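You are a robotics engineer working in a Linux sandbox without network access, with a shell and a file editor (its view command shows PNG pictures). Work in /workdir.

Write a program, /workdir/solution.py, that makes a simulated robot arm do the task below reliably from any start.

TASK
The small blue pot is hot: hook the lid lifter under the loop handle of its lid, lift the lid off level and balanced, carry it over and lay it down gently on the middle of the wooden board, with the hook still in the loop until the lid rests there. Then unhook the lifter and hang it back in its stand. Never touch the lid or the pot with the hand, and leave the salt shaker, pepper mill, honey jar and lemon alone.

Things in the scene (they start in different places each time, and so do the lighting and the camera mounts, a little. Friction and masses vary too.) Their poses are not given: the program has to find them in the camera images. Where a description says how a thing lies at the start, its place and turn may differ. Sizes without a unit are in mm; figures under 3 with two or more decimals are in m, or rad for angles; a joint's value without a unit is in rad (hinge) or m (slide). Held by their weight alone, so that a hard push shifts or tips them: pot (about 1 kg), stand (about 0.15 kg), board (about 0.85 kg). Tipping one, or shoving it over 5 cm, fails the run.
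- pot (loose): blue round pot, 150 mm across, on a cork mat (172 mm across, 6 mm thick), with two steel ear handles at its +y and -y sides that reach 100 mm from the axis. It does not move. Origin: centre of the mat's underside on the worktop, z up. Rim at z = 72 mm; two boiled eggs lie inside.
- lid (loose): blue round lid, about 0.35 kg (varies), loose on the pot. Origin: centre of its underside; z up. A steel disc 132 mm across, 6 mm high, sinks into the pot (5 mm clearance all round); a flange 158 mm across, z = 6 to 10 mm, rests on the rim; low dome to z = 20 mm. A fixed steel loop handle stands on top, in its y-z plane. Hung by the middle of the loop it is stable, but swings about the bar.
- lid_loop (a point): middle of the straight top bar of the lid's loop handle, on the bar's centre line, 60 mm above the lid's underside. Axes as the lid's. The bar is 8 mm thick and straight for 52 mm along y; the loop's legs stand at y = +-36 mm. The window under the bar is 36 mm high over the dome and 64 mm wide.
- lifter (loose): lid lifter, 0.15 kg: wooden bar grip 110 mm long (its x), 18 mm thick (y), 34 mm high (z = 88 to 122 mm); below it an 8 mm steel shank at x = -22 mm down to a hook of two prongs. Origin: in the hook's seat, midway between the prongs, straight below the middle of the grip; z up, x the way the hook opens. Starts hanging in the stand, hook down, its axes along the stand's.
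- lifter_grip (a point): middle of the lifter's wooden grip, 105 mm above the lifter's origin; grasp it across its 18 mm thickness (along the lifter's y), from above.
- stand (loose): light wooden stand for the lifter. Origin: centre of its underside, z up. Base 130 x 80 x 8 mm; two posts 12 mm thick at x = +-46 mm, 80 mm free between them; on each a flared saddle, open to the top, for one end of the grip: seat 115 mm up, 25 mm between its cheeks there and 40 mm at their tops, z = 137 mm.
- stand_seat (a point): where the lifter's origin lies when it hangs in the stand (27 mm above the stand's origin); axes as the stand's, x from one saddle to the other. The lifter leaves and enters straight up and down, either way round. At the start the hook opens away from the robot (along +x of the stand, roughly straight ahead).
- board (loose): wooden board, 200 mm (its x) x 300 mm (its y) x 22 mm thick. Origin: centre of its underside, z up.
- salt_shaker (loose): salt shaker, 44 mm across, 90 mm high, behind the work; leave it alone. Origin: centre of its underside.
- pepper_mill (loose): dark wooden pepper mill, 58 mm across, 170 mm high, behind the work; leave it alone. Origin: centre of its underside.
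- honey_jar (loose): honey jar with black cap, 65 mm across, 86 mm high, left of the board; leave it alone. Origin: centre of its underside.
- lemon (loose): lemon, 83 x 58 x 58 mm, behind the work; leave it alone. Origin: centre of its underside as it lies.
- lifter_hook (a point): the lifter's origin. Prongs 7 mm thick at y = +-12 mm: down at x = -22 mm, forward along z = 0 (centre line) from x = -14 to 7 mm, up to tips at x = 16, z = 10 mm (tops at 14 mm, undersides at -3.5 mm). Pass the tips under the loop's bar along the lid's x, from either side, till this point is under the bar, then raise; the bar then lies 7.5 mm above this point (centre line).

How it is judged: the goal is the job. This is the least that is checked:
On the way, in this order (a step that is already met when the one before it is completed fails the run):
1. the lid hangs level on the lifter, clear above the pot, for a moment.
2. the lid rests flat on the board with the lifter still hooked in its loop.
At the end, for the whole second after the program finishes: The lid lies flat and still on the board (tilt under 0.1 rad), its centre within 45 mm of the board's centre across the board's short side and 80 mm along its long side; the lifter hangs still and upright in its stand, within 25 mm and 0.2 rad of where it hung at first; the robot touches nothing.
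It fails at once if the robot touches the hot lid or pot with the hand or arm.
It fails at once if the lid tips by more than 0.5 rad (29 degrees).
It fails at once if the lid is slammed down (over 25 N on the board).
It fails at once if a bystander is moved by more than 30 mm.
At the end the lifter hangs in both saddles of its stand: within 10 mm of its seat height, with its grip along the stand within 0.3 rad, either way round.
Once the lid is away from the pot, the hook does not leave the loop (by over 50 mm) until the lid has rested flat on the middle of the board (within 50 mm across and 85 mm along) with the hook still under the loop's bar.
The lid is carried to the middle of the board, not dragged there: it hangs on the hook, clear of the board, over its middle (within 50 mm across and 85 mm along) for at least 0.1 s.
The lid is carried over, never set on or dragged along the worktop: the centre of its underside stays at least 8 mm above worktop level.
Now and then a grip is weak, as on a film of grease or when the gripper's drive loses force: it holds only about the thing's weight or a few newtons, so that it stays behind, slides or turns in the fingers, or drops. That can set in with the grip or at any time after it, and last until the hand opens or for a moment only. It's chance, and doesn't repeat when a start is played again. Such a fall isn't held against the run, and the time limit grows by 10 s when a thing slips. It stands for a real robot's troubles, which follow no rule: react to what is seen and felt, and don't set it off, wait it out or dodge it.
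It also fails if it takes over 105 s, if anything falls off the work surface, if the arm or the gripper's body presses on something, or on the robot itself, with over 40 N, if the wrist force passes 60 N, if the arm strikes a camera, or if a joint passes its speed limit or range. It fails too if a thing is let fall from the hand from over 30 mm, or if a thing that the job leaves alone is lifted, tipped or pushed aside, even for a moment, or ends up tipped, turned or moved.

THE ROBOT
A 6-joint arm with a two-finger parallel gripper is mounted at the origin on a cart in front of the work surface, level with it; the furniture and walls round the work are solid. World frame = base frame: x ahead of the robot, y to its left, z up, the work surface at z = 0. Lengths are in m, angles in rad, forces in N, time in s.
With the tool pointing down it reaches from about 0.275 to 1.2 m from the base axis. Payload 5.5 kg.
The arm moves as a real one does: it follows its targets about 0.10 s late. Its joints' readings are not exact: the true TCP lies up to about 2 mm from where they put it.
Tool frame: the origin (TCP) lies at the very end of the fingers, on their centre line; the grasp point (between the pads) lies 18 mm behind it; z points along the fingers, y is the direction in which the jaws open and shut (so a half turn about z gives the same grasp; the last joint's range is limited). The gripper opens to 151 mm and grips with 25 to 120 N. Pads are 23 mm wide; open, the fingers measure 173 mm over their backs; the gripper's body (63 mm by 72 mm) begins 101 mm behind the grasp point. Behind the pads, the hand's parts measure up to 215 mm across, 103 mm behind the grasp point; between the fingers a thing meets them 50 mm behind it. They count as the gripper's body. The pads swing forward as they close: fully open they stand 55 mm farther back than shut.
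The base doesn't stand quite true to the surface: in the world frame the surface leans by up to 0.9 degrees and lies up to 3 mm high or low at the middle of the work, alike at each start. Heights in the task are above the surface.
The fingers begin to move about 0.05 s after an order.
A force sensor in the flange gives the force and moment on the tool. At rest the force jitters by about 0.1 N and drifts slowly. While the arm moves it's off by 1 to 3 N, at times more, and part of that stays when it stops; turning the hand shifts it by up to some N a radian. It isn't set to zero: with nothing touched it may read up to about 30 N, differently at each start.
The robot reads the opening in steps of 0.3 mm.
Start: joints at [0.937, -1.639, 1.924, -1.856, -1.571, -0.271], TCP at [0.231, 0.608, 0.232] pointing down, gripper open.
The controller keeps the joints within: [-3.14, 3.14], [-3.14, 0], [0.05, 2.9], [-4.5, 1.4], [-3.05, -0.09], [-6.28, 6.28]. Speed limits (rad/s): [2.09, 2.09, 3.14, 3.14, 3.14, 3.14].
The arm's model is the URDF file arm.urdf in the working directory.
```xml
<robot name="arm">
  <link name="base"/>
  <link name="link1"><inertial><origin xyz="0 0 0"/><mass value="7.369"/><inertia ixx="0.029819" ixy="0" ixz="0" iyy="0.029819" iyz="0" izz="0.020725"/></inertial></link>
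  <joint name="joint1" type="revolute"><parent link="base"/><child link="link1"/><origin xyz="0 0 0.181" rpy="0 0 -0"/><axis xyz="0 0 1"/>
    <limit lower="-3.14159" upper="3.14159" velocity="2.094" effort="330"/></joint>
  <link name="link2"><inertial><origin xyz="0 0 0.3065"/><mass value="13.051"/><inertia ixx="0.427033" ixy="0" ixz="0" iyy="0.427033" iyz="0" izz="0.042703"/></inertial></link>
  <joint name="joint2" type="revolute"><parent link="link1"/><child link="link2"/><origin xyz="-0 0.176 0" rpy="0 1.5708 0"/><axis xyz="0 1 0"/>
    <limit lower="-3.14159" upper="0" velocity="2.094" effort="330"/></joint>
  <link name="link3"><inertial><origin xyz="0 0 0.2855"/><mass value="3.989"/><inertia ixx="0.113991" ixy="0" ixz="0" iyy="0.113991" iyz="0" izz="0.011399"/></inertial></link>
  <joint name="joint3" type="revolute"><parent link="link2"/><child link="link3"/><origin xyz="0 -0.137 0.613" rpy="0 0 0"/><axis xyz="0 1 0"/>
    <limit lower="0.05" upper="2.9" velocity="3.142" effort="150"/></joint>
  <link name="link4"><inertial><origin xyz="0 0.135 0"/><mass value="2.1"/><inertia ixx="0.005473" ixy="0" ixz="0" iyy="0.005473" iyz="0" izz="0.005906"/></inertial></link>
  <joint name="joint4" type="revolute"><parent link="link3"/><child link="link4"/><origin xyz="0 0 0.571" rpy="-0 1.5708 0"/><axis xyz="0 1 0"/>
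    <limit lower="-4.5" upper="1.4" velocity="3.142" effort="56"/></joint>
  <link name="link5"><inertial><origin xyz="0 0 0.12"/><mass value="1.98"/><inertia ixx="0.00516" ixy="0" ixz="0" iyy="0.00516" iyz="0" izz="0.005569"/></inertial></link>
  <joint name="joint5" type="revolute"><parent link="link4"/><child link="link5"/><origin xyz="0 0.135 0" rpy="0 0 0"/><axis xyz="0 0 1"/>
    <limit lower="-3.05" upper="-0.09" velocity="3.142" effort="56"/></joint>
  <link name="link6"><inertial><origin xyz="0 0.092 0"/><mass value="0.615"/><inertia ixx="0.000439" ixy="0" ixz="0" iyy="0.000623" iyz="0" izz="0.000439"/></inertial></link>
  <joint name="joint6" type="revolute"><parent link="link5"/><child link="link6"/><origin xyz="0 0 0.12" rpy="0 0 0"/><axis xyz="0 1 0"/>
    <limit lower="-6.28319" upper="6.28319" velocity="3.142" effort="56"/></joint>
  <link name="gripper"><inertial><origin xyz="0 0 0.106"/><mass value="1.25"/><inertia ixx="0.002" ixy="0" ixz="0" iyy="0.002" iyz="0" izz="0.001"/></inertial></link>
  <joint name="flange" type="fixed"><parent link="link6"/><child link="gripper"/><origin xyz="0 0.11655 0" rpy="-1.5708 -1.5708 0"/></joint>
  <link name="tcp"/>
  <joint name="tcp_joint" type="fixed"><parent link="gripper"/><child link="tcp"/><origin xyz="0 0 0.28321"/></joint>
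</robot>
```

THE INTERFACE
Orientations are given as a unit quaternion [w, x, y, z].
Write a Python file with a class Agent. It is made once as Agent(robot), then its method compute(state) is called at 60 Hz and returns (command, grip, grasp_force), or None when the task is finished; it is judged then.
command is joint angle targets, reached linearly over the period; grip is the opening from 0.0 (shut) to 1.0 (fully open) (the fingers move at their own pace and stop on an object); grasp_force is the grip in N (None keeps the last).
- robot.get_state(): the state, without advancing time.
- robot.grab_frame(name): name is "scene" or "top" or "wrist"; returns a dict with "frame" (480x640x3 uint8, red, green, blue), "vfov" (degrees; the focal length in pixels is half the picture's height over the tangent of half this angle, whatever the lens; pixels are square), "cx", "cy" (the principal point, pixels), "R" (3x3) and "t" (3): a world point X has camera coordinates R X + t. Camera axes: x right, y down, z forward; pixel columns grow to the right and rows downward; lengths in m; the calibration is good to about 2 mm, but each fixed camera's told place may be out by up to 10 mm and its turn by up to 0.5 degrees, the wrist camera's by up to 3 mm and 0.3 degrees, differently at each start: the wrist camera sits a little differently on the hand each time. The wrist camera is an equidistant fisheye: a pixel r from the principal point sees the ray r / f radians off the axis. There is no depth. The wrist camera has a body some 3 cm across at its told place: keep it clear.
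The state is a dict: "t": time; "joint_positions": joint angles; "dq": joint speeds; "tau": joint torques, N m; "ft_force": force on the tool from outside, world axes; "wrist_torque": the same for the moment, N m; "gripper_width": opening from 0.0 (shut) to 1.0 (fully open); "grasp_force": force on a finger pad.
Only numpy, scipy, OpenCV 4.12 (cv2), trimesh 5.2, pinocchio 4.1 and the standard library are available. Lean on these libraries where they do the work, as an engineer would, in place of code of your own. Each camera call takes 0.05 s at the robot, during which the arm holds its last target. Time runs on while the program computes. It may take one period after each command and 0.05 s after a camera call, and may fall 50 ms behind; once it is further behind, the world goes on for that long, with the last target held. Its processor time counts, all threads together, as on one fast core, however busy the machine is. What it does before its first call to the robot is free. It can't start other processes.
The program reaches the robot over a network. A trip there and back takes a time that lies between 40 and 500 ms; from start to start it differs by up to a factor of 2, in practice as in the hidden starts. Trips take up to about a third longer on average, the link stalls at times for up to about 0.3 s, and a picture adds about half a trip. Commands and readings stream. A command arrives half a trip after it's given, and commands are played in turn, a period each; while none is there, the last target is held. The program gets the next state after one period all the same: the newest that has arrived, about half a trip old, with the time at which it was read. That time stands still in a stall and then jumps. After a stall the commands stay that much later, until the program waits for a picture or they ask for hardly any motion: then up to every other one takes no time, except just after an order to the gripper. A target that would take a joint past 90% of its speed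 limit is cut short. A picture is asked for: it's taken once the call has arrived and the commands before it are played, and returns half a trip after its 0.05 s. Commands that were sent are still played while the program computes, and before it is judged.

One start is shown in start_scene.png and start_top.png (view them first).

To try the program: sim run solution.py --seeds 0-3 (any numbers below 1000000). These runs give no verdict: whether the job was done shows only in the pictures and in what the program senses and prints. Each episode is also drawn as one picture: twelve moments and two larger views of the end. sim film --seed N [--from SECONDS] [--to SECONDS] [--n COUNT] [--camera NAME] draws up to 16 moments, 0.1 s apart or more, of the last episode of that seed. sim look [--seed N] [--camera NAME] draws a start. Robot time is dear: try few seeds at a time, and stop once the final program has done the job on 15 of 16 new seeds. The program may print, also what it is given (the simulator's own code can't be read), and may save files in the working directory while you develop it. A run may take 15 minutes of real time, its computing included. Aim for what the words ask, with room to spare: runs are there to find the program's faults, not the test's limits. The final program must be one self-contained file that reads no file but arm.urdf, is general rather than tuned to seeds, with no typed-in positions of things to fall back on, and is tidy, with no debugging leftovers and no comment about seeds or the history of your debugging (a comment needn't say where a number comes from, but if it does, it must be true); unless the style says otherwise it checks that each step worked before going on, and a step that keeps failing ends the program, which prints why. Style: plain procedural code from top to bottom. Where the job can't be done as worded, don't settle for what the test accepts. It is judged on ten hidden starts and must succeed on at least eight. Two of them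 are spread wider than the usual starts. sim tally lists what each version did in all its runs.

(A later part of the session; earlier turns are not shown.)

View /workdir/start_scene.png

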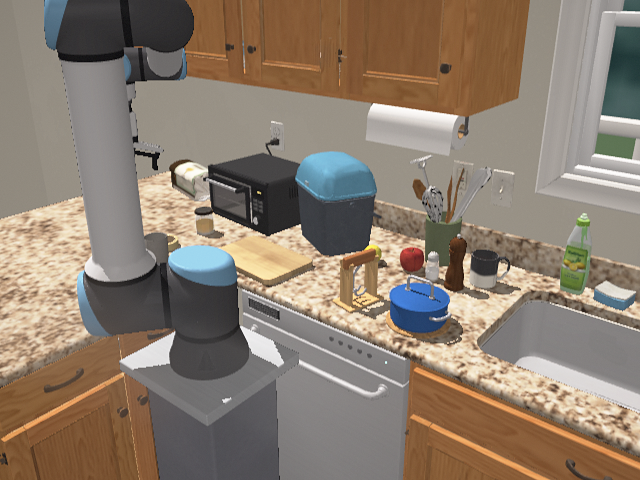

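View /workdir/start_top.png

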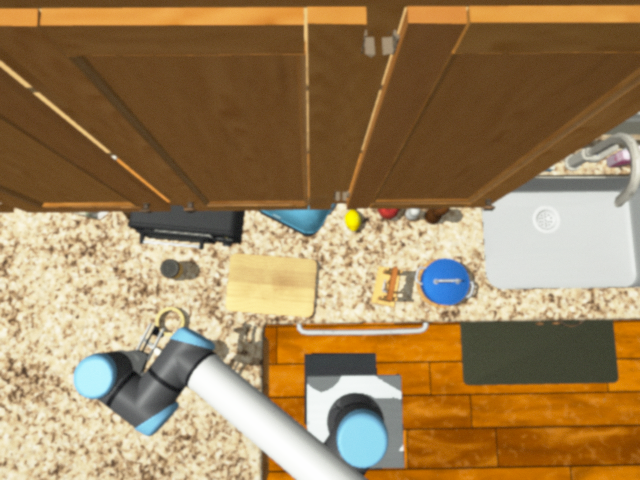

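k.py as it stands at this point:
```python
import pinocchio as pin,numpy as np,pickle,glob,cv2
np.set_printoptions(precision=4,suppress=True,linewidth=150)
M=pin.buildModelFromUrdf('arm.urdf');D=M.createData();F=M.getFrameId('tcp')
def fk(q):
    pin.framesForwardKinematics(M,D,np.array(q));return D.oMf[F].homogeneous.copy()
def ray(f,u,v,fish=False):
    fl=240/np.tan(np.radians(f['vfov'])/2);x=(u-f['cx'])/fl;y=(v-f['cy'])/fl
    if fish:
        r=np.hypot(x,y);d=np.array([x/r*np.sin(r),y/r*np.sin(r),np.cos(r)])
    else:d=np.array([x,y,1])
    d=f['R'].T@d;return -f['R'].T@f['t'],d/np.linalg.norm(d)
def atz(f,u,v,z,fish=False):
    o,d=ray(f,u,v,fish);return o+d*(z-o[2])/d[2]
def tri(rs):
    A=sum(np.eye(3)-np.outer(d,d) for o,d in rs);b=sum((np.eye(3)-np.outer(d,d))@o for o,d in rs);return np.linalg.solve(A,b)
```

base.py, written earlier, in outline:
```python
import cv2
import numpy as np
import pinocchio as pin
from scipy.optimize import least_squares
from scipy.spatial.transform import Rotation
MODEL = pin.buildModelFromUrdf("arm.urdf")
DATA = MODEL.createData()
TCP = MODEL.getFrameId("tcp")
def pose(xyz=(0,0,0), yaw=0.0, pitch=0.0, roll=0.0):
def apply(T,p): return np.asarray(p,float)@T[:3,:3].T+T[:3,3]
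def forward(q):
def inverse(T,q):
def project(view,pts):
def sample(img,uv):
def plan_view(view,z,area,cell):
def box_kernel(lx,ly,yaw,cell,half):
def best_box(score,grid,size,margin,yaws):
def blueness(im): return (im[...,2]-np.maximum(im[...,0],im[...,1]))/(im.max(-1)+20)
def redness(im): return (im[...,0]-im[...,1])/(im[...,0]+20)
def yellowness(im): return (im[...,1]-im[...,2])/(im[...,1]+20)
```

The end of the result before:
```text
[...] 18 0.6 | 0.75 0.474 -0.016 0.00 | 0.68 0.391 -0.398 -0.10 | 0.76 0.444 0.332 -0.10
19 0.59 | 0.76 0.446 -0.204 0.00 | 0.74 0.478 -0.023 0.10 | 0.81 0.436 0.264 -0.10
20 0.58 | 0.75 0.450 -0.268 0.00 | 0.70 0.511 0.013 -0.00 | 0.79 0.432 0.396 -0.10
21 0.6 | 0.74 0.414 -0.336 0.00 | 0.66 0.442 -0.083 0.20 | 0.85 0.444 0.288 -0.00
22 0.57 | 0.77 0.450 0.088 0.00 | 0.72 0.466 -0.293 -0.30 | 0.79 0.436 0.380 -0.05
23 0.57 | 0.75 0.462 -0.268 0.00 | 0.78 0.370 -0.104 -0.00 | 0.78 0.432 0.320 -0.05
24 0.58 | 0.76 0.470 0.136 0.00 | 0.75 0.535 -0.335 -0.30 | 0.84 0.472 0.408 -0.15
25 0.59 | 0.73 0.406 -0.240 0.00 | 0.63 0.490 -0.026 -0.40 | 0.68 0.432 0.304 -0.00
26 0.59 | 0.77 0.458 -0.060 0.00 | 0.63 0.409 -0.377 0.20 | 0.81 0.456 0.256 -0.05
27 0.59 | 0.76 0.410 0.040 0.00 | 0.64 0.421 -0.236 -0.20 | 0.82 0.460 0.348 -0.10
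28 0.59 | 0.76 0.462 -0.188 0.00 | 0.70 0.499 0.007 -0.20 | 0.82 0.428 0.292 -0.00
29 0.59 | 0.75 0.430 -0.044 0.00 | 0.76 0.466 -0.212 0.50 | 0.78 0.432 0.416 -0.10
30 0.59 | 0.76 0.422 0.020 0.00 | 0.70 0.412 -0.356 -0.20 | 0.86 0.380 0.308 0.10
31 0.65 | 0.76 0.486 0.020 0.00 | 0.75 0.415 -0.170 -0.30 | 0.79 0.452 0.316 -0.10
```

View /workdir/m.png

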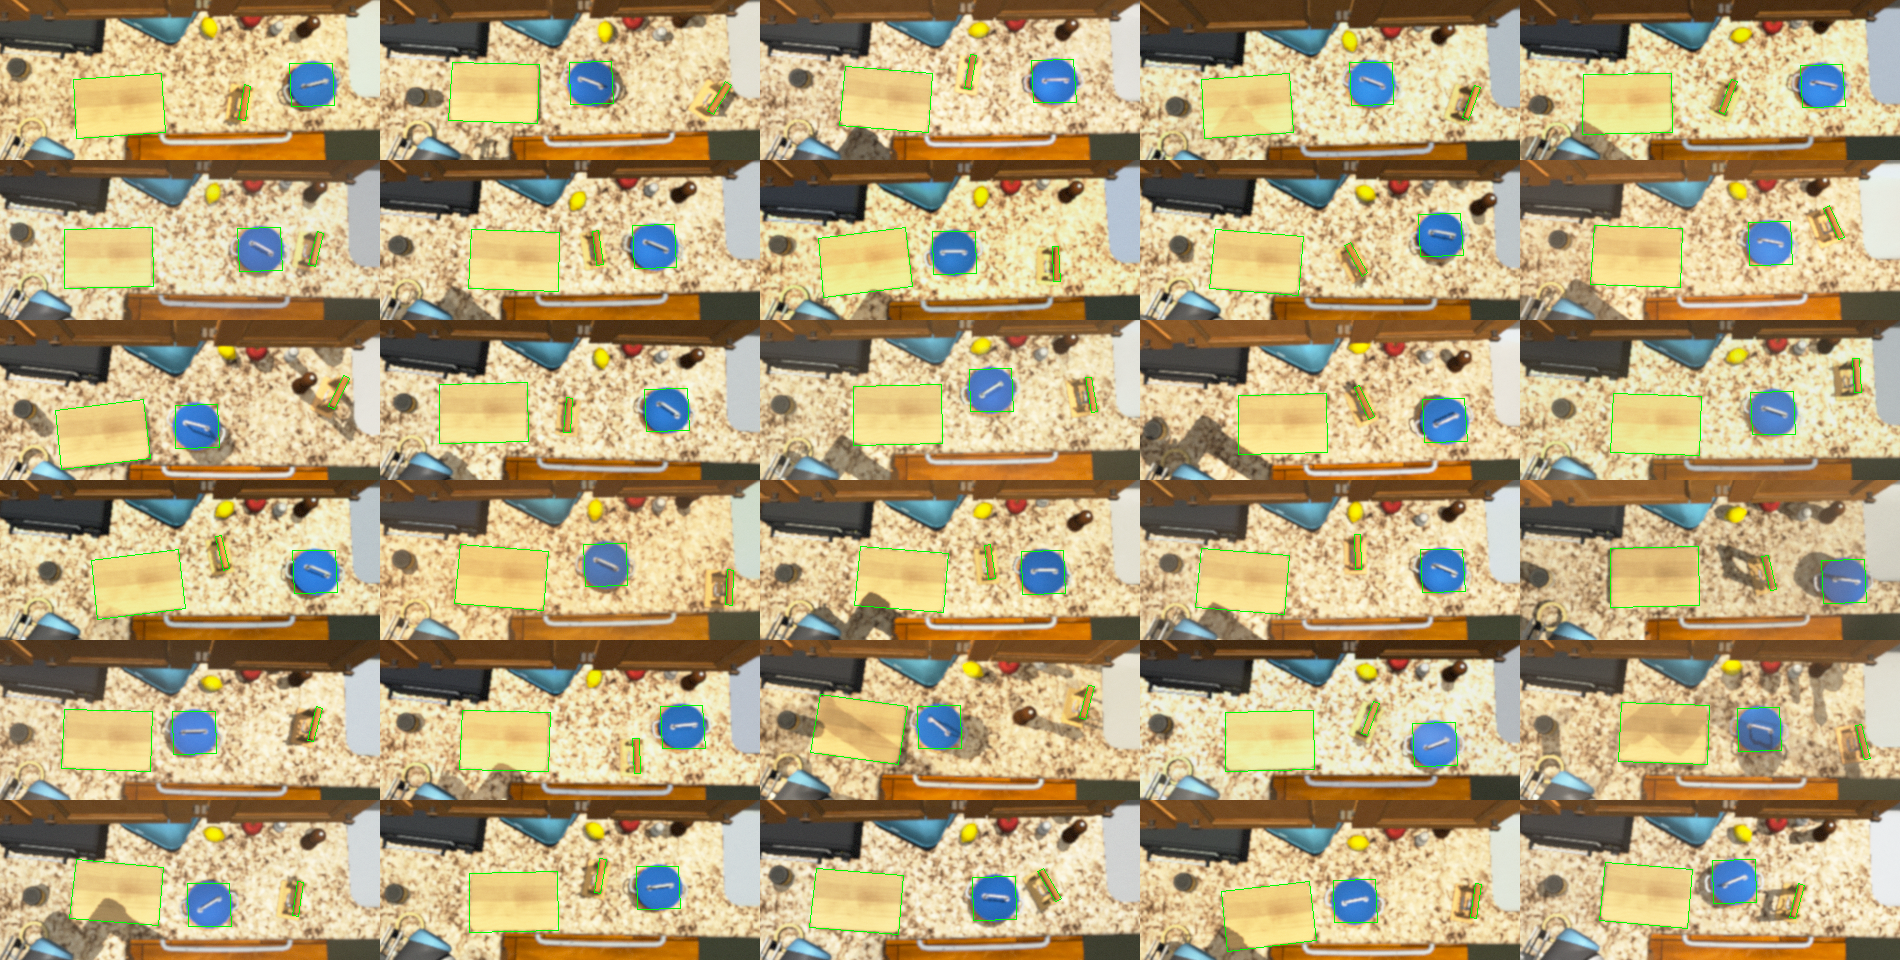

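```bash
cd /workdir; (cat base.py; cat <<'E'
import pickle,time
def hand(xyz,yaw): return pose(xyz,yaw)@pose(pitch=np.pi)
def yaw_of(T): return np.arctan2(T[1,0],T[0,0])
class Agent:
    def __init__(s,robot):
        s.r=robot; s.g=s.run(); s.log=[]; s.views=[]
    def compute(s,st):
        s.st=st; s.log.append(st)
        return next(s.g,None)
    def look(s,n,tag):
        v=s.r.grab_frame(n); v['fisheye']=n=='wrist'; v['q']=s.q.copy(); v['tag']=tag; s.views.append(v); return v
    def movej(s,T,dur,q6=None):
        q0=s.q.copy(); seed=q0.copy()
        if q6 is not None: seed=np.array(q6)
        q1=inverse(T,seed); n=int(dur*60)
        for i in range(1,n+1):
            u=i/n; u=u**3*(10-15*u+6*u*u); s.q=q0+(q1-q0)*u; yield s.q,0.4,None
        for i in range(18): yield s.q,0.4,None
    def run(s):
        s.q=np.array(s.st['joint_positions'])
        s.look('wrist','w0');s.look('scene','s0')
        (_,pot),(_,grip),(_,board)=coarse(s.look('top','t0'))
        T=forward(s.q);T[2,3]=.33
        yield from s.movej(T,.7)
        yield from s.movej(hand((board[0,3],board[1,3],.33),0),2.5,[.4,-1.7,1.9,-1.8,-1.57,-2.7]);print(s.q)
        s.look('wrist','board')
        for tag,o in sorted((('pot',pot),('grip',grip)),key=lambda a:-a[1][1,3]):
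            for k,dy in enumerate((.06,0,-.06)):
                yield from s.movej(hand((min(o[0,3],.5),o[1,3]+dy,.22),yaw_of(o)),1.6 if k==0 else .6)
                s.look('wrist',tag)
        pickle.dump((s.views,s.log,(pot,grip,board)),open('d/p1_%d.pkl'%int(time.time()*10),'wb'))
E
) > probe1.py; python3 -c "
from probe1 import *
q=inverse(hand((.43,.34,.33),0),np.array([.4,-1.7,1.9,-1.8,-1.57,-2.7]));print(q,forward(q))
for y in(.2,0,-.2,-.4):q=inverse(hand((.40,y,.2),0),q);print(q)"
```

```text
[ 0.34604185 -1.85137932  1.92195718 -1.64138029 -1.57079978 -2.79554713] [[-1.00000000e+00 -4.07437761e-12 -5.43813703e-10  4.29999997e-01]
 [-4.07482681e-12  1.00000000e+00  1.39697451e-09  3.40000006e-01]
 [ 5.43813828e-10  1.39697476e-09 -1.00000000e+00  3.29999994e-01]
 [ 0.00000000e+00  0.00000000e+00  0.00000000e+00  1.00000000e+00]]
[ 0.06402049 -2.01391411  2.25266432 -1.80955365 -1.57079999 -3.07756849]
[-0.45003721 -2.12274247  2.30449863 -1.75256143 -1.57079963 -3.59162619]
[-0.86327509 -2.01391478  2.25266533 -1.80955702 -1.57079871 -4.00486407]
[-1.09805852 -1.77288537  2.0968481  -1.89476968 -1.570798   -4.2396475 ]
```

```bash
cd /workdir; sim run probe1.py --seeds 23-25; python3 -c "
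from k import *
rows=[]
for f in sorted(glob.glob('d/p1*')):
    V,L,_=pickle.load(open(f,'rb'))
    T=fk(L[0]['joint_positions']);w=V[0];C=np.eye(4);C[:3,:3]=w['R'];C[:3,3]=w['t'];print(np.linalg.inv(T)@np.linalg.inv(C),w['vfov'],w['cx'],w['cy'])
    rows.append(np.hstack([V[i]['frame'][...,::-1] for i in (3,5,8)]))
cv2.imwrite('m.png',np.vstack(rows))"
```

View /workdir/m.png

```text
seed 23: ran (15.78 s, 0.21 s of it while the program computed)
  peaks (forces smoothed over 0.04 s; joint_speed as a share of its limit): {'wrist_N': 1.98, 'joint_speed': 0.59}
  printed:
    [ 0.37510344 -1.74116484  1.83827596 -1.66791345 -1.57079974 -2.76648554]
seed 24: ran (15.24 s, 0.13 s of it while the program computed)
  peaks (forces smoothed over 0.04 s; joint_speed as a share of its limit): {'wrist_N': 1.99, 'joint_speed': 0.6}
  printed:
    [ 0.31542597 -1.86637031  1.93236525 -1.63679748 -1.57079981 -2.82616301]
seed 25: ran (15.29 s, 0.13 s of it while the program computed)
  peaks (forces smoothed over 0.04 s; joint_speed as a share of its limit): {'wrist_N': 1.99, 'joint_speed': 0.65}
  printed:
    [ 0.12260869 -1.91239892  1.96289123 -1.62129553 -1.57079997 -3.01898029]
seed 23 drawn, picture: /workdir/pics/film_4_23.png
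seed 24 drawn, picture: /workdir/pics/film_4_24.png
seed 25 drawn, picture: /workdir/pics/film_4_25.png
3 run
[[ 0.0013 -0.9514 -0.3081  0.0825]
 [ 1.      0.0016 -0.0007  0.006 ]
 [ 0.0012 -0.3081  0.9514 -0.2228]
 [ 0.      0.      0.      1.    ]] 65.70646984690485 316.72182804101357 241.63053156503608
[[ 0.0013 -0.9513 -0.3081  0.0825]
 [ 1.      0.0016 -0.0007  0.006 ]
 [ 0.0012 -0.3081  0.9513 -0.2228]
 [ 0.      0.      0.      1.    ]] 65.70646984690485 316.72182804101357 241.63053156503608
```

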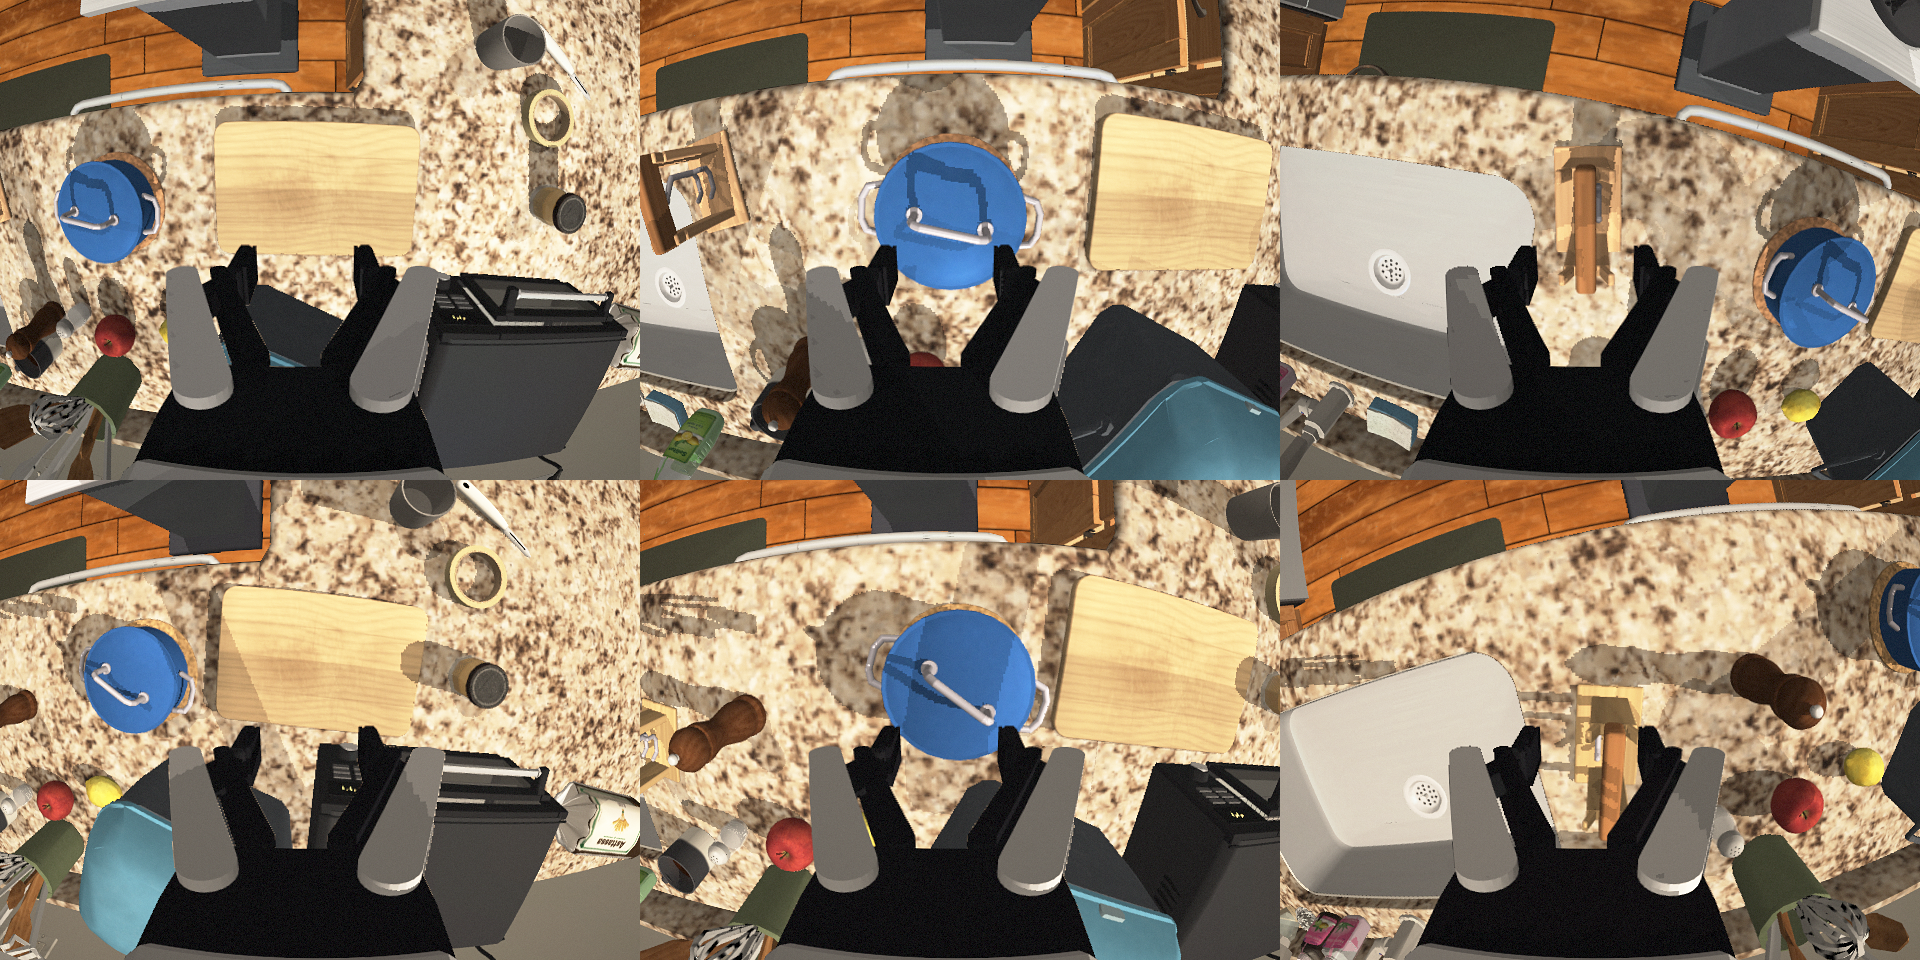

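```bash
cd /workdir; python3 -c "
from k import *
from base import project
rows=[]
for f in sorted(glob.glob('d/p1*')):
    V,L,(pot,grip,b)=pickle.load(open(f,'rb'))
    r=[]
    for i in (7,8,9,5):
        c=project(V[i],(grip if i>6 else pot)[:3,3]).astype(int)
        r.append(cv2.resize(V[i]['frame'][c[1]-100:c[1]+100,c[0]-60:c[0]+60,::-1],None,fx=4,fy=4,interpolation=cv2.INTER_CUBIC))
    rows.append(np.hstack(r))
cv2.imwrite('m.png',np.vstack(rows))
import matplotlib
"
```

View /workdir/m.png

```text
Traceback (most recent call last):
  File "<string>", line 13, in <module>
    import matplotlib
ModuleNotFoundError: No module named 'matplotlib'
```

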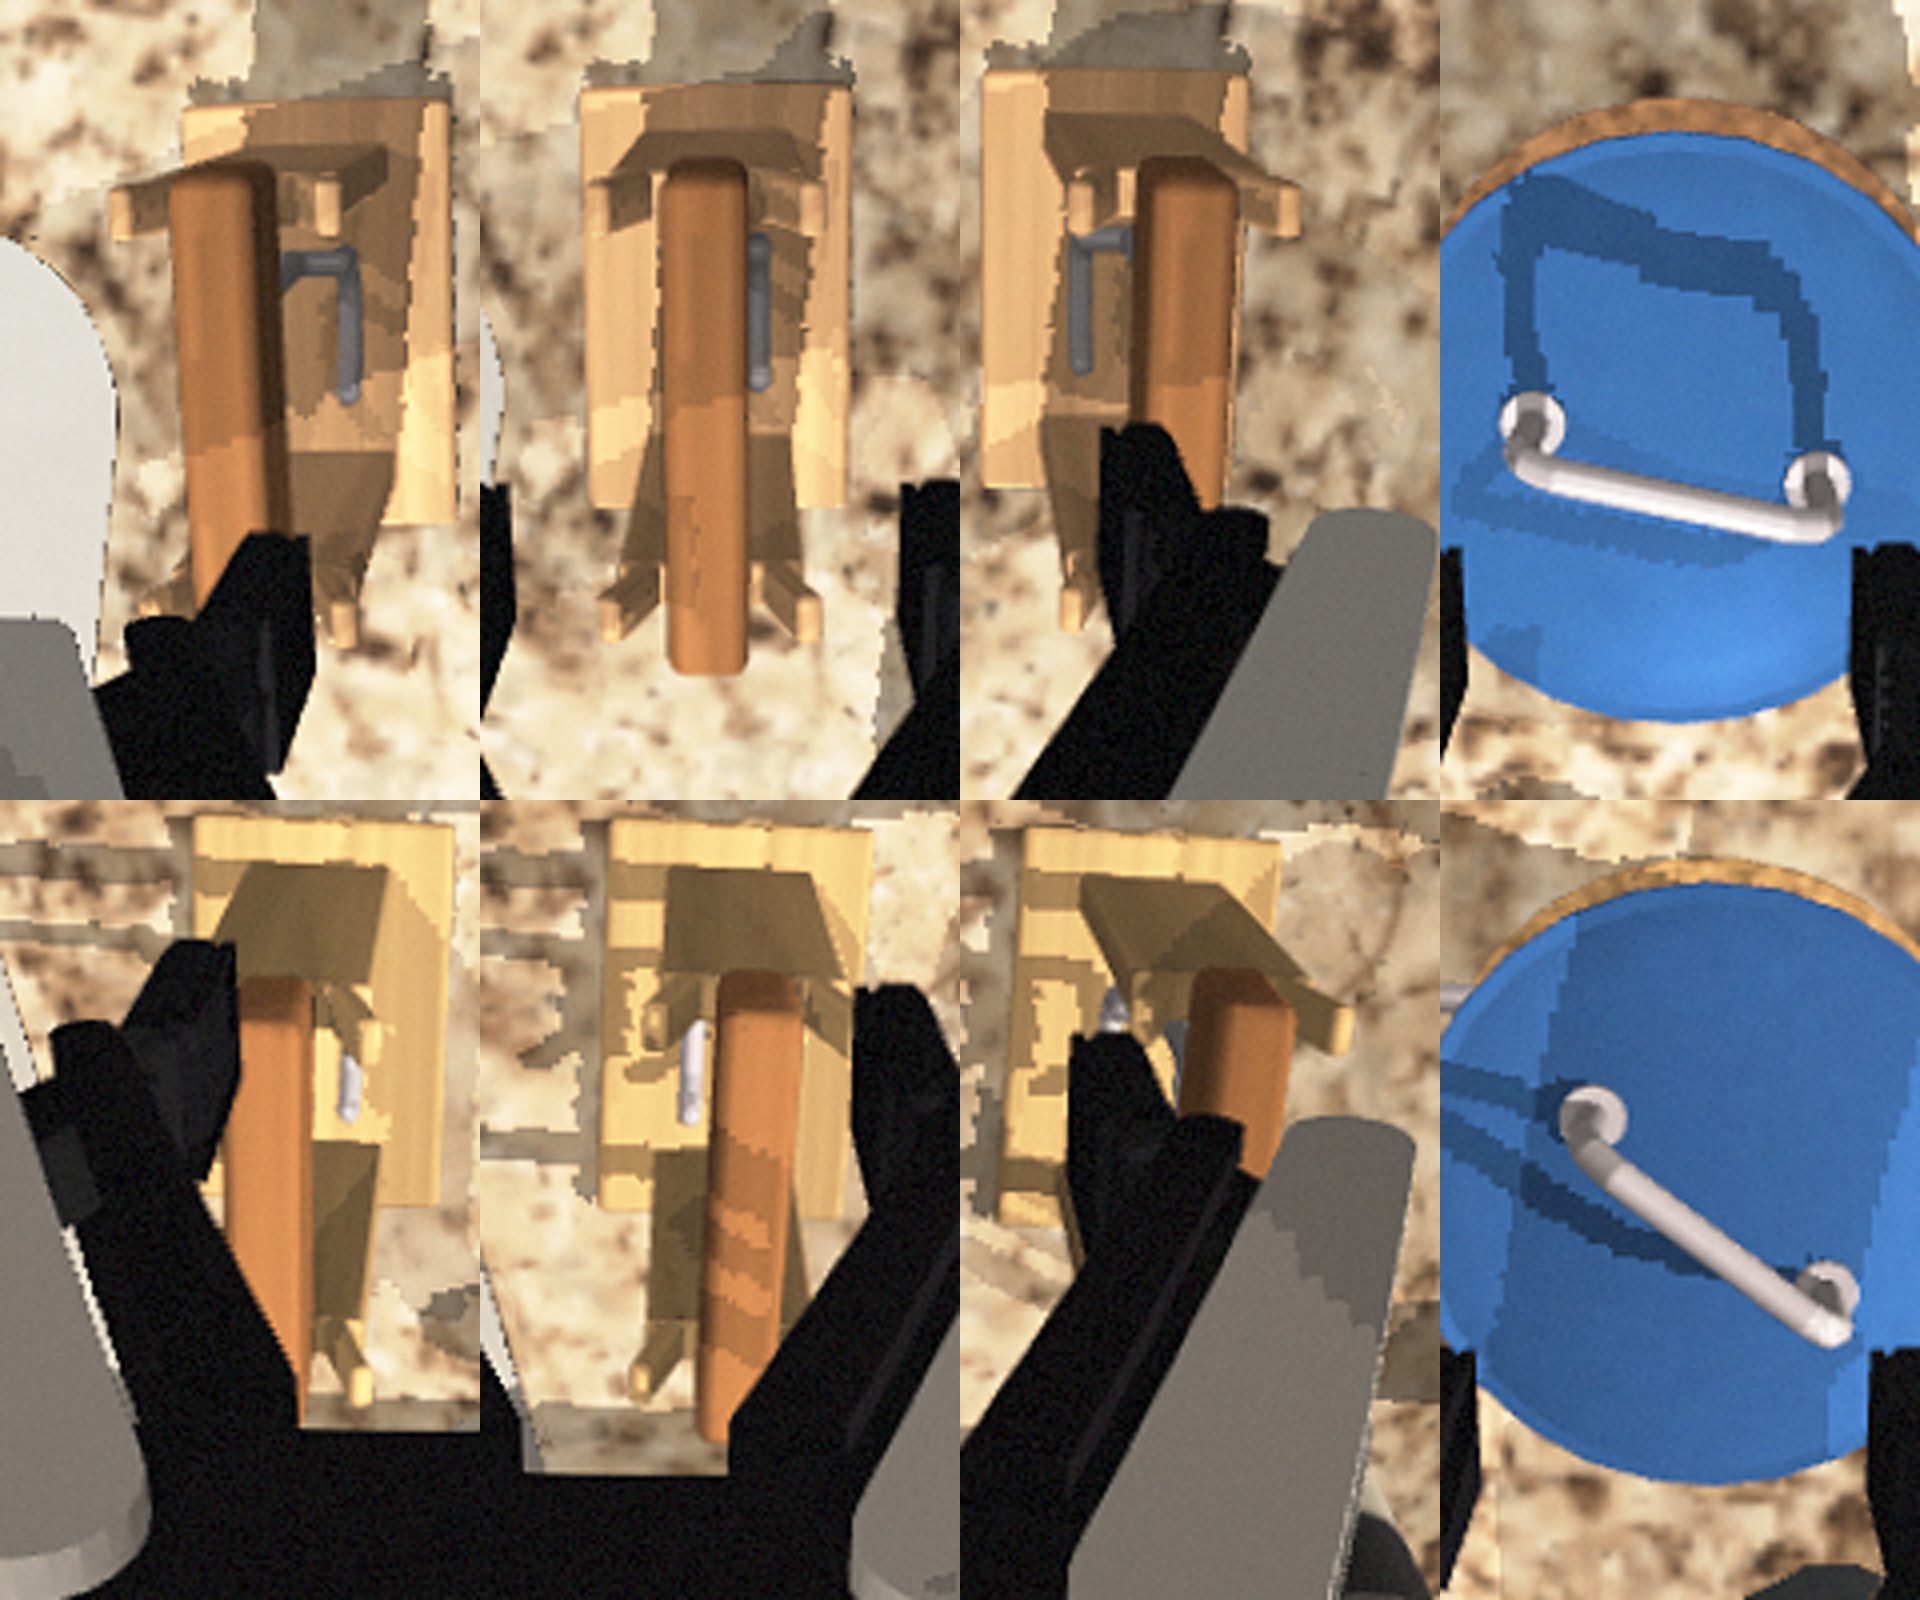

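```bash
cd /workdir; cat > solution.py <<'E'
"""Lift the hot lid off the pot with the lid lifter, lay it on the board, hang the lifter back.

Poses are 4x4 matrices, lengths are in m. Steps that take time are generators which yield
one robot command per control period; do_job() at the bottom is the whole sequence.
"""
from types import SimpleNamespace

import cv2
import numpy as np
import pinocchio as pin
from numpy.linalg import inv, norm
from scipy.optimize import least_squares

cv2.setNumThreads(1)

MODEL = pin.buildModelFromUrdf("arm.urdf")
DATA = MODEL.createData()
TCP = MODEL.getFrameId("tcp")
RATE = 60
FULL_OPENING = 0.151

# Sizes of the things, each in its own frame.
GRIP_Z = 0.105
GRIP_SIZE = (0.110, 0.018, 0.034)
SEAT_Z = 0.027
LID_ON_POT_Z = 0.066
BAR_Z = 0.060
BOARD_SIZE = (0.200, 0.300, 0.022)
HOOK_CARRY_Z = BAR_Z - 0.0075   # hook above the lid's underside when it carries the lid
HOOK_PASS_Z = 0.034             # ... and when it passes through the loop's window

# The room.
COUNTER = (0.31, 0.66, -0.52, 0.64)   # x and y range of the worktop that is searched
WRIST_MAX_X = 0.51                    # keeps the wrist clear of the wall cabinets
CLEAR_Z = 0.195                       # above the pepper mill, the tallest thing in the way

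GRASP_DEPTH = 0.024   # fingertips below the middle of the grip
GRIP_FORCE = 70.0
APPROACH_OPENING = 0.050
TRIES = 3


class Fault(Exception):
    """A step did not work; the message says why."""


# ---------------------------------------------------------------- geometry

def pose(xyz=(0, 0, 0), yaw=0.0, pitch=0.0, roll=0.0):
    T = np.eye(4)
    T[:3, :3] = pin.rpy.rpyToMatrix(roll, pitch, yaw)
    T[:3, 3] = xyz
    return T


def shift(x=0.0, y=0.0, z=0.0):
    return pose((x, y, z))


def apply(T, points):
    return np.asarray(points, float) @ T[:3, :3].T + T[:3, 3]


def yaw_of(T):
    return np.arctan2(T[1, 0], T[0, 0])


def at_height(T, z):
    return shift(z=z - T[2, 3]) @ T


def difference(A, B):
    """Distance and angle between two poses."""
    return norm(A[:3, 3] - B[:3, 3]), norm(pin.log3(A[:3, :3].T @ B[:3, :3]))


def hand_down(xyz, yaw):
    """Tool pointing down, with the wrist camera on the robot's side at yaw 0."""
    return pose(xyz, yaw) @ pose(pitch=np.pi)


def forward(q):
    pin.framesForwardKinematics(MODEL, DATA, q)
    return DATA.oMf[TCP].homogeneous.copy()


def inverse(T, q):
    q = np.array(q, float)
    for _ in range(30):
        error = pin.log6(pin.SE3(inv(forward(q)) @ T)).vector
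        if norm(error) < 1e-6:
            return q
        q += np.linalg.solve(pin.computeFrameJacobian(MODEL, DATA, q, TCP), error)
    raise Fault("a pose is out of the arm's reach")


def rounded_box(size, radius, centre):
    """Points whose convex hull is a box with rounded edges."""
    lat, lon = np.meshgrid(np.linspace(0, np.pi / 2, 5), np.linspace(0, np.pi / 2, 5))
    octant = np.c_[(np.cos(lat) * np.cos(lon)).ravel(), (np.cos(lat) * np.sin(lon)).ravel(),
                   np.sin(lat).ravel()]
    corner = np.array(size) / 2 - radius + octant * radius
    return np.vstack([corner * (2 * np.array(s) - 1) for s in np.ndindex(2, 2, 2)]) + centre


def cylinder(radius, z0, z1):
    a = np.linspace(0, 2 * np.pi, 72, endpoint=False)
    return np.vstack([np.c_[radius * np.cos(a), radius * np.sin(a), np.full(72, z)] for z in (z0, z1)])


# ---------------------------------------------------------------- vision

def blueness(rgb):
    return np.clip((rgb[..., 2] - rgb[..., 0]) / (rgb.max(-1) + 10) / 0.45, 0, 1)


def not_blue(rgb):
    return 1 - blueness(rgb)


def redness(rgb):
    """High on the lifter's reddish wood, low on the pale stand and on the worktop."""
    return np.clip(((rgb[..., 0] - rgb[..., 1]) / (rgb[..., 0] + 5) - 0.15) / 0.25, 0, 1)


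def yellowness(rgb):
    return np.clip(((rgb[..., 1] - rgb[..., 2]) / (rgb[..., 1] + 5) - 0.1) / 0.25, 0, 1)


def is_gripper(rgb):
    """The gripper is black or neutral grey."""
    return (rgb.max(-1) < 36) | (np.ptp(rgb, axis=-1) < 0.1 * rgb.max(-1))


# An outline is a convex shape and the colour that tells it from its surroundings.
GRIP_OUTLINE = (rounded_box(GRIP_SIZE, 0.004, (0, 0, GRIP_Z)), redness)
FLANGE_OUTLINE = (cylinder(0.079, 0.006, 0.010), blueness)
BAR_OUTLINE = (apply(pose((0, 0, BAR_Z), roll=np.pi / 2), cylinder(0.004, -0.022, 0.022)), not_blue)
BOARD_OUTLINE = (rounded_box(BOARD_SIZE, 0.004, (0, 0, BOARD_SIZE[2] / 2)), yellowness)


def project(view, points):
    p = apply(view.to_camera, points)
    if view.fisheye:
        r = np.hypot(p[..., 0], p[..., 1]) + 1e-12
        scale = np.arctan2(r, p[..., 2]) / r
    else:
        scale = 1 / p[..., 2]
    return view.focal * p[..., :2] * scale[..., None] + view.centre


def colours_at(view, pixels):
    pixels = pixels.astype(np.float32)
    return cv2.remap(view.image, pixels[..., 0], pixels[..., 1], cv2.INTER_LINEAR).astype(np.float32)


def plan_view(view, z, area, cell):
    """The picture laid out on the level plane at height z, and the point of each cell."""
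    x, y = np.mgrid[area[0]:area[1]:cell, area[2]:area[3]:cell]
    grid = np.dstack([x, y, np.full_like(x, z)])
    return colours_at(view, project(view, grid)), grid


def find_rectangle(score, grid, size, margin, yaws, name):
    """Pose of the rectangle that scores highest against a margin around it."""
    cell = grid[1, 0, 0] - grid[0, 0, 0]
    n = int(np.hypot(size[0] + 2 * margin, size[1] + 2 * margin) / 2 / cell)
    x, y = np.mgrid[-n:n + 1, -n:n + 1] * cell
    best, best_pose = 0.25, None
    for yaw in yaws:
        outside = np.maximum(abs(np.cos(yaw) * x + np.sin(yaw) * y) - size[0] / 2,
                             abs(np.cos(yaw) * y - np.sin(yaw) * x) - size[1] / 2)
        inner = np.clip(0.5 - outside / cell, 0, 1)
        ring = np.clip(0.5 - (outside - margin) / cell, 0, 1) - inner
        match = cv2.filter2D(score.astype(np.float32), -1, inner / inner.sum() - ring / ring.sum(),
                             borderType=cv2.BORDER_CONSTANT)
        i = np.unravel_index(match.argmax(), match.shape)
        if match[i] > best:
            best, best_pose = match[i], pose(grid[i], yaw)
    if best_pose is None:
        raise Fault(f"the {name} is not in view")
    return best_pose


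def around(T, radius):
    return T[0, 3] - radius, T[0, 3] + radius, T[1, 3] - radius, T[1, 3] + radius


def find_lid(view, z, area):
    rgb, grid = plan_view(view, z + 0.01, area, 0.004)
    score = blueness(rgb) * (rgb[..., 2] > 1.15 * rgb[..., 1])
    return at_height(find_rectangle(score, grid, (0.14, 0.14), 0.02, [0.0], "lid"), z)


def find_loop_yaw(view, lid):
    """The lid turned so that its loop's bar lies on the steel in the picture."""
    yaws = np.arange(-np.pi / 2, np.pi / 2, 0.02)
    bar = np.c_[np.zeros(21), np.linspace(-0.03, 0.03, 21), np.full(21, BAR_Z)]
    points = np.array([apply(pose(lid[:3, 3], yaw), bar) for yaw in yaws])
    steel = not_blue(colours_at(view, project(view, points))).mean(1)
    return pose(lid[:3, 3], yaws[np.convolve(steel, np.ones(9), "same").argmax()])


def find_hanging_lifter(view, area, cell):
    rgb, grid = plan_view(view, SEAT_Z + GRIP_Z + 0.013, area, cell)
    score = redness(rgb) * yellowness(rgb) * np.clip((rgb[..., 0] - 50) / 40, 0, 1)
    grip = find_rectangle(score, grid, (0.11, 0.02), 0.012, np.arange(-1.0, 1.01, 0.1), "lifter")
    return at_height(grip, SEAT_Z)


def find_board(view):
    rgb, grid = plan_view(view, BOARD_SIZE[2], (COUNTER[0] - 0.04,) + COUNTER[1:], 0.005)
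    score = yellowness(rgb)
    score = np.clip(2 * (score - np.median(score)), 0, 1) * (redness(rgb) < 0.45)
    return at_height(find_rectangle(score, grid, BOARD_SIZE[:2], 0.02, np.arange(-0.8, 0.81, 0.08), "board"), 0)


def find_edges(view, outline, T, reach):
    """Search the picture across the outline at pose T, up to reach pixels each way.

    Returns the model points at which an edge was found, their normals and the edge pixels.
    """
    cloud, colour = outline
    p = apply(view.to_camera @ T, cloud)
    hull = cloud[cv2.convexHull((1000 * p[:, :2] / p[:, 2:]).astype(np.float32), returnPoints=False)[:, 0]]
    hull = np.vstack([hull, hull[:1]])
    arc = np.r_[0, np.cumsum(norm(np.diff(project(view, apply(T, hull)), axis=0), axis=1))]
    steps = np.linspace(0, arc[-1], 120, endpoint=False)
    points = np.column_stack([np.interp(steps, arc, hull[:, k]) for k in range(3)])
    pixels = project(view, apply(T, points))
    tangents = np.roll(pixels, -1, 0) - np.roll(pixels, 1, 0)
    normals = tangents[:, ::-1] * (1, -1) / norm(tangents, axis=1, keepdims=True)

    offsets = np.arange(-reach - 3, reach + 3.1, 0.5)
    rgb = colours_at(view, pixels[:, None] + offsets[:, None] * normals[:, None])
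    kernel = np.r_[np.ones(6), 0, -np.ones(6)][None] / 6
    drop = cv2.filter2D(colour(rgb), -1, kernel)
    rows, peak = np.arange(len(points)), 6 + drop[:, 6:-6].argmax(1)
    before, top, after = (drop[rows, peak + k] for k in (-1, 0, 1))
    fraction = np.clip(0.5 * (after - before) / np.maximum(2 * top - before - after, 1e-6), -1, 1)
    good = (top > 0.2) & (top >= before) & (top >= after) & ~is_gripper(rgb[rows, peak + 6])
    edges = pixels + normals * (offsets[peak] + 0.5 * fraction)[:, None]
    return points[good], normals[good], edges[good]


def fit_pose(views, outlines, guess, spread, reaches=(12, 6, 3)):
    """Refine a pose so that the outlines lie on the edges in all views.

    spread is how far the guess may be out in its own x, y, z, yaw, pitch and roll.
    Returns the pose and the share of the outlines that the pictures confirm.
    """
    def posed(p):
        p = p * spread
        return guess @ pose(p[:3], *p[3:])

    def misfit(p):
        T = posed(p)
        return np.concatenate([((project(view, apply(T, points)) - edges) * normals).sum(1)
                               for view, points, normals, edges in found])

    p = np.zeros(6)
    for reach in reaches:
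        found = [(view, *find_edges(view, outline, posed(p), reach)) for view in views for outline in outlines]
        p = least_squares(lambda p: np.r_[misfit(p), p], p, loss="soft_l1", f_scale=reach / 6, max_nfev=12).x
    return posed(p), np.sum(abs(misfit(p)) < 1.5) / (120 * len(found))
E
cat > dv.py <<'E'
from solution import *
import solution,pickle,glob,time
np.set_printoptions(precision=4,suppress=True,linewidth=170)
def mk(f):
    T=np.eye(4);T[:3,:3]=f['R'];T[:3,3]=f['t']
    return SimpleNamespace(image=f['frame'],to_camera=T,fisheye=f['fisheye'],focal=240/np.tan(np.radians(f['vfov'])/2),centre=np.array([f['cx'],f['cy']]))
def ps(T): return '[%.1f %.1f %.1f | y%.3f p%.3f r%.3f]'%(*(T[:3,3]*1000),*pin.rpy.matrixToRpy(T[:3,:3].copy())[::-1])
def draw(v,outl,T,half=110,S=3,reach=3,c=None):
    if c is None:c=project(v,apply(T,outl[0][0])).mean(0).round()
    im=cv2.warpAffine(v.image[...,::-1].copy(),np.array([[S,0,S*(half-c[0])],[0,S,S*(half-c[1])]],float),(2*half*S,2*half*S),flags=cv2.INTER_CUBIC)
    for o in outl:
        p,n,e=find_edges(v,o,T,reach)
        for a,col in ((project(v,apply(T,p)),(0,255,0)),(e,(255,0,255))):
            for u in a: cv2.circle(im,tuple(((u-c+half)*S).round().astype(int)),1,col,-1)
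    return im
E
cat > t2.py <<'E'
from dv import *
rows=[]
for f in sorted(glob.glob('d/p1*')):
    V,L,_=pickle.load(open(f,'rb'));V=[mk(v) for v in V]
    t=time.time()
    lid=find_lid(V[2],LID_ON_POT_Z,COUNTER);lf=find_hanging_lifter(V[2],COUNTER,.003);b=find_board(V[2]);print(time.time()-t,ps(lid),ps(lf),ps(b))
    b2,s=fit_pose([V[3]],[BOARD_OUTLINE],b,(.02,.02,.004,.1,0,0),(20,10,5,3));print('board',ps(b2),s)
    lid=find_lid(V[5],LID_ON_POT_Z,around(lid,.15))
    for vs in ([4],[5],[6],[4,5,6]):
        vv=[V[i] for i in vs];t=time.time()
        l,s=fit_pose(vv,[FLANGE_OUTLINE],lid,(.01,.01,.01,0,0,0));l=find_loop_yaw(vv[0],l);y=yaw_of(l)
        l,s=fit_pose(vv,[FLANGE_OUTLINE,BAR_OUTLINE],l,(.01,.01,.01,.1,0,0),(4,3));print('lid',ps(l),s,y,time.time()-t)
    lf=find_hanging_lifter(V[8],around(lf,.12),.002);print(ps(lf))
    for vs in ([7],[8],[9],[7,8,9]):
        g,s=fit_pose([V[i] for i in vs],[GRIP_OUTLINE],lf,(.01,.01,.01,.1,0,0));print('lifter',ps(g),s)
    rows.append(np.hstack([draw(V[3],[BOARD_OUTLINE],b2,half=165,S=2),draw(V[5],[FLANGE_OUTLINE,BAR_OUTLINE],l),draw(V[8],[GRIP_OUTLINE],g)]))
cv2.imwrite('m.png',np.vstack(rows))
E
python3 t2.py
```

View /workdir/m.png

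```text
0.5728437900543213 [478.0 -92.0 66.0 | y0.000 p-0.000 r0.000] [436.0 -412.0 27.0 | y0.200 p-0.000 r0.000] [460.0 235.0 0.0 | y-0.000 p0.000 r0.000]
board [471.1 235.4 0.3 | y-0.022 p0.000 r0.000] 0.8166666666666667
lid [487.1 -90.0 65.4 | y-0.212 p0.000 r0.000] 0.8541666666666666 -0.23079632679489534 0.034247636795043945
lid [486.8 -89.7 64.8 | y-0.213 p0.000 r0.000] 0.8458333333333333 -0.23079632679489534 0.03403830528259277
lid [486.5 -89.4 64.3 | y-0.213 p0.000 r0.000] 0.8041666666666667 -0.23079632679489534 0.0318603515625
lid [486.6 -89.7 65.5 | y-0.214 p0.000 r0.000] 0.8347222222222223 -0.23079632679489534 0.0634145736694336
[446.0 -412.0 27.0 | y0.200 p-0.000 r0.000]
lifter [447.0 -415.0 20.5 | y0.201 p-0.000 r0.000] 0.7083333333333334
lifter [446.1 -412.8 26.9 | y0.202 p-0.000 r0.000] 0.8583333333333333
lifter [445.5 -412.5 29.7 | y0.204 p-0.000 r0.000] 0.55
lifter [445.5 -412.8 30.2 | y0.200 p-0.000 r0.000] 0.7055555555555556
0.5376646518707275 [490.0 104.0 66.0 | y0.000 p-0.000 r0.000] [574.0 -376.0 27.0 | y-0.200 p0.000 r0.000] [480.0 375.0 0.0 | y-0.160 p0.000 r0.000]
board [479.5 385.2 2.0 | y-0.112 p0.000 r0.000] 0.8
lid [490.7 110.6 65.4 | y-0.648 p0.000 r0.000] 0.85 -0.6707963267948956 0.036208391189575195
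lid [490.4 111.1 65.5 | y-0.652 p0.000 r0.000] 0.85 -0.6707963267948956 0.03305673599243164
lid [490.2 111.6 65.4 | y-0.660 p0.000 r0.000] 0.8166666666666667 -0.6707963267948956 0.032297372817993164
lid [490.3 111.1 66.5 | y-0.655 p0.000 r0.000] 0.8416666666666667 -0.6907963267948958 0.0729823112487793
[574.0 -370.0 27.0 | y-0.300 p0.000 r0.000]
lifter [579.8 -371.4 29.1 | y-0.242 p0.000 r0.000] 0.5583333333333333
lifter [578.9 -370.7 31.4 | y-0.242 p0.000 r0.000] 0.8166666666666667
lifter [580.9 -370.0 23.7 | y-0.269 p0.000 r0.000] 0.35833333333333334
lifter [578.6 -370.7 32.1 | y-0.242 p0.000 r0.000] 0.5694444444444444
```

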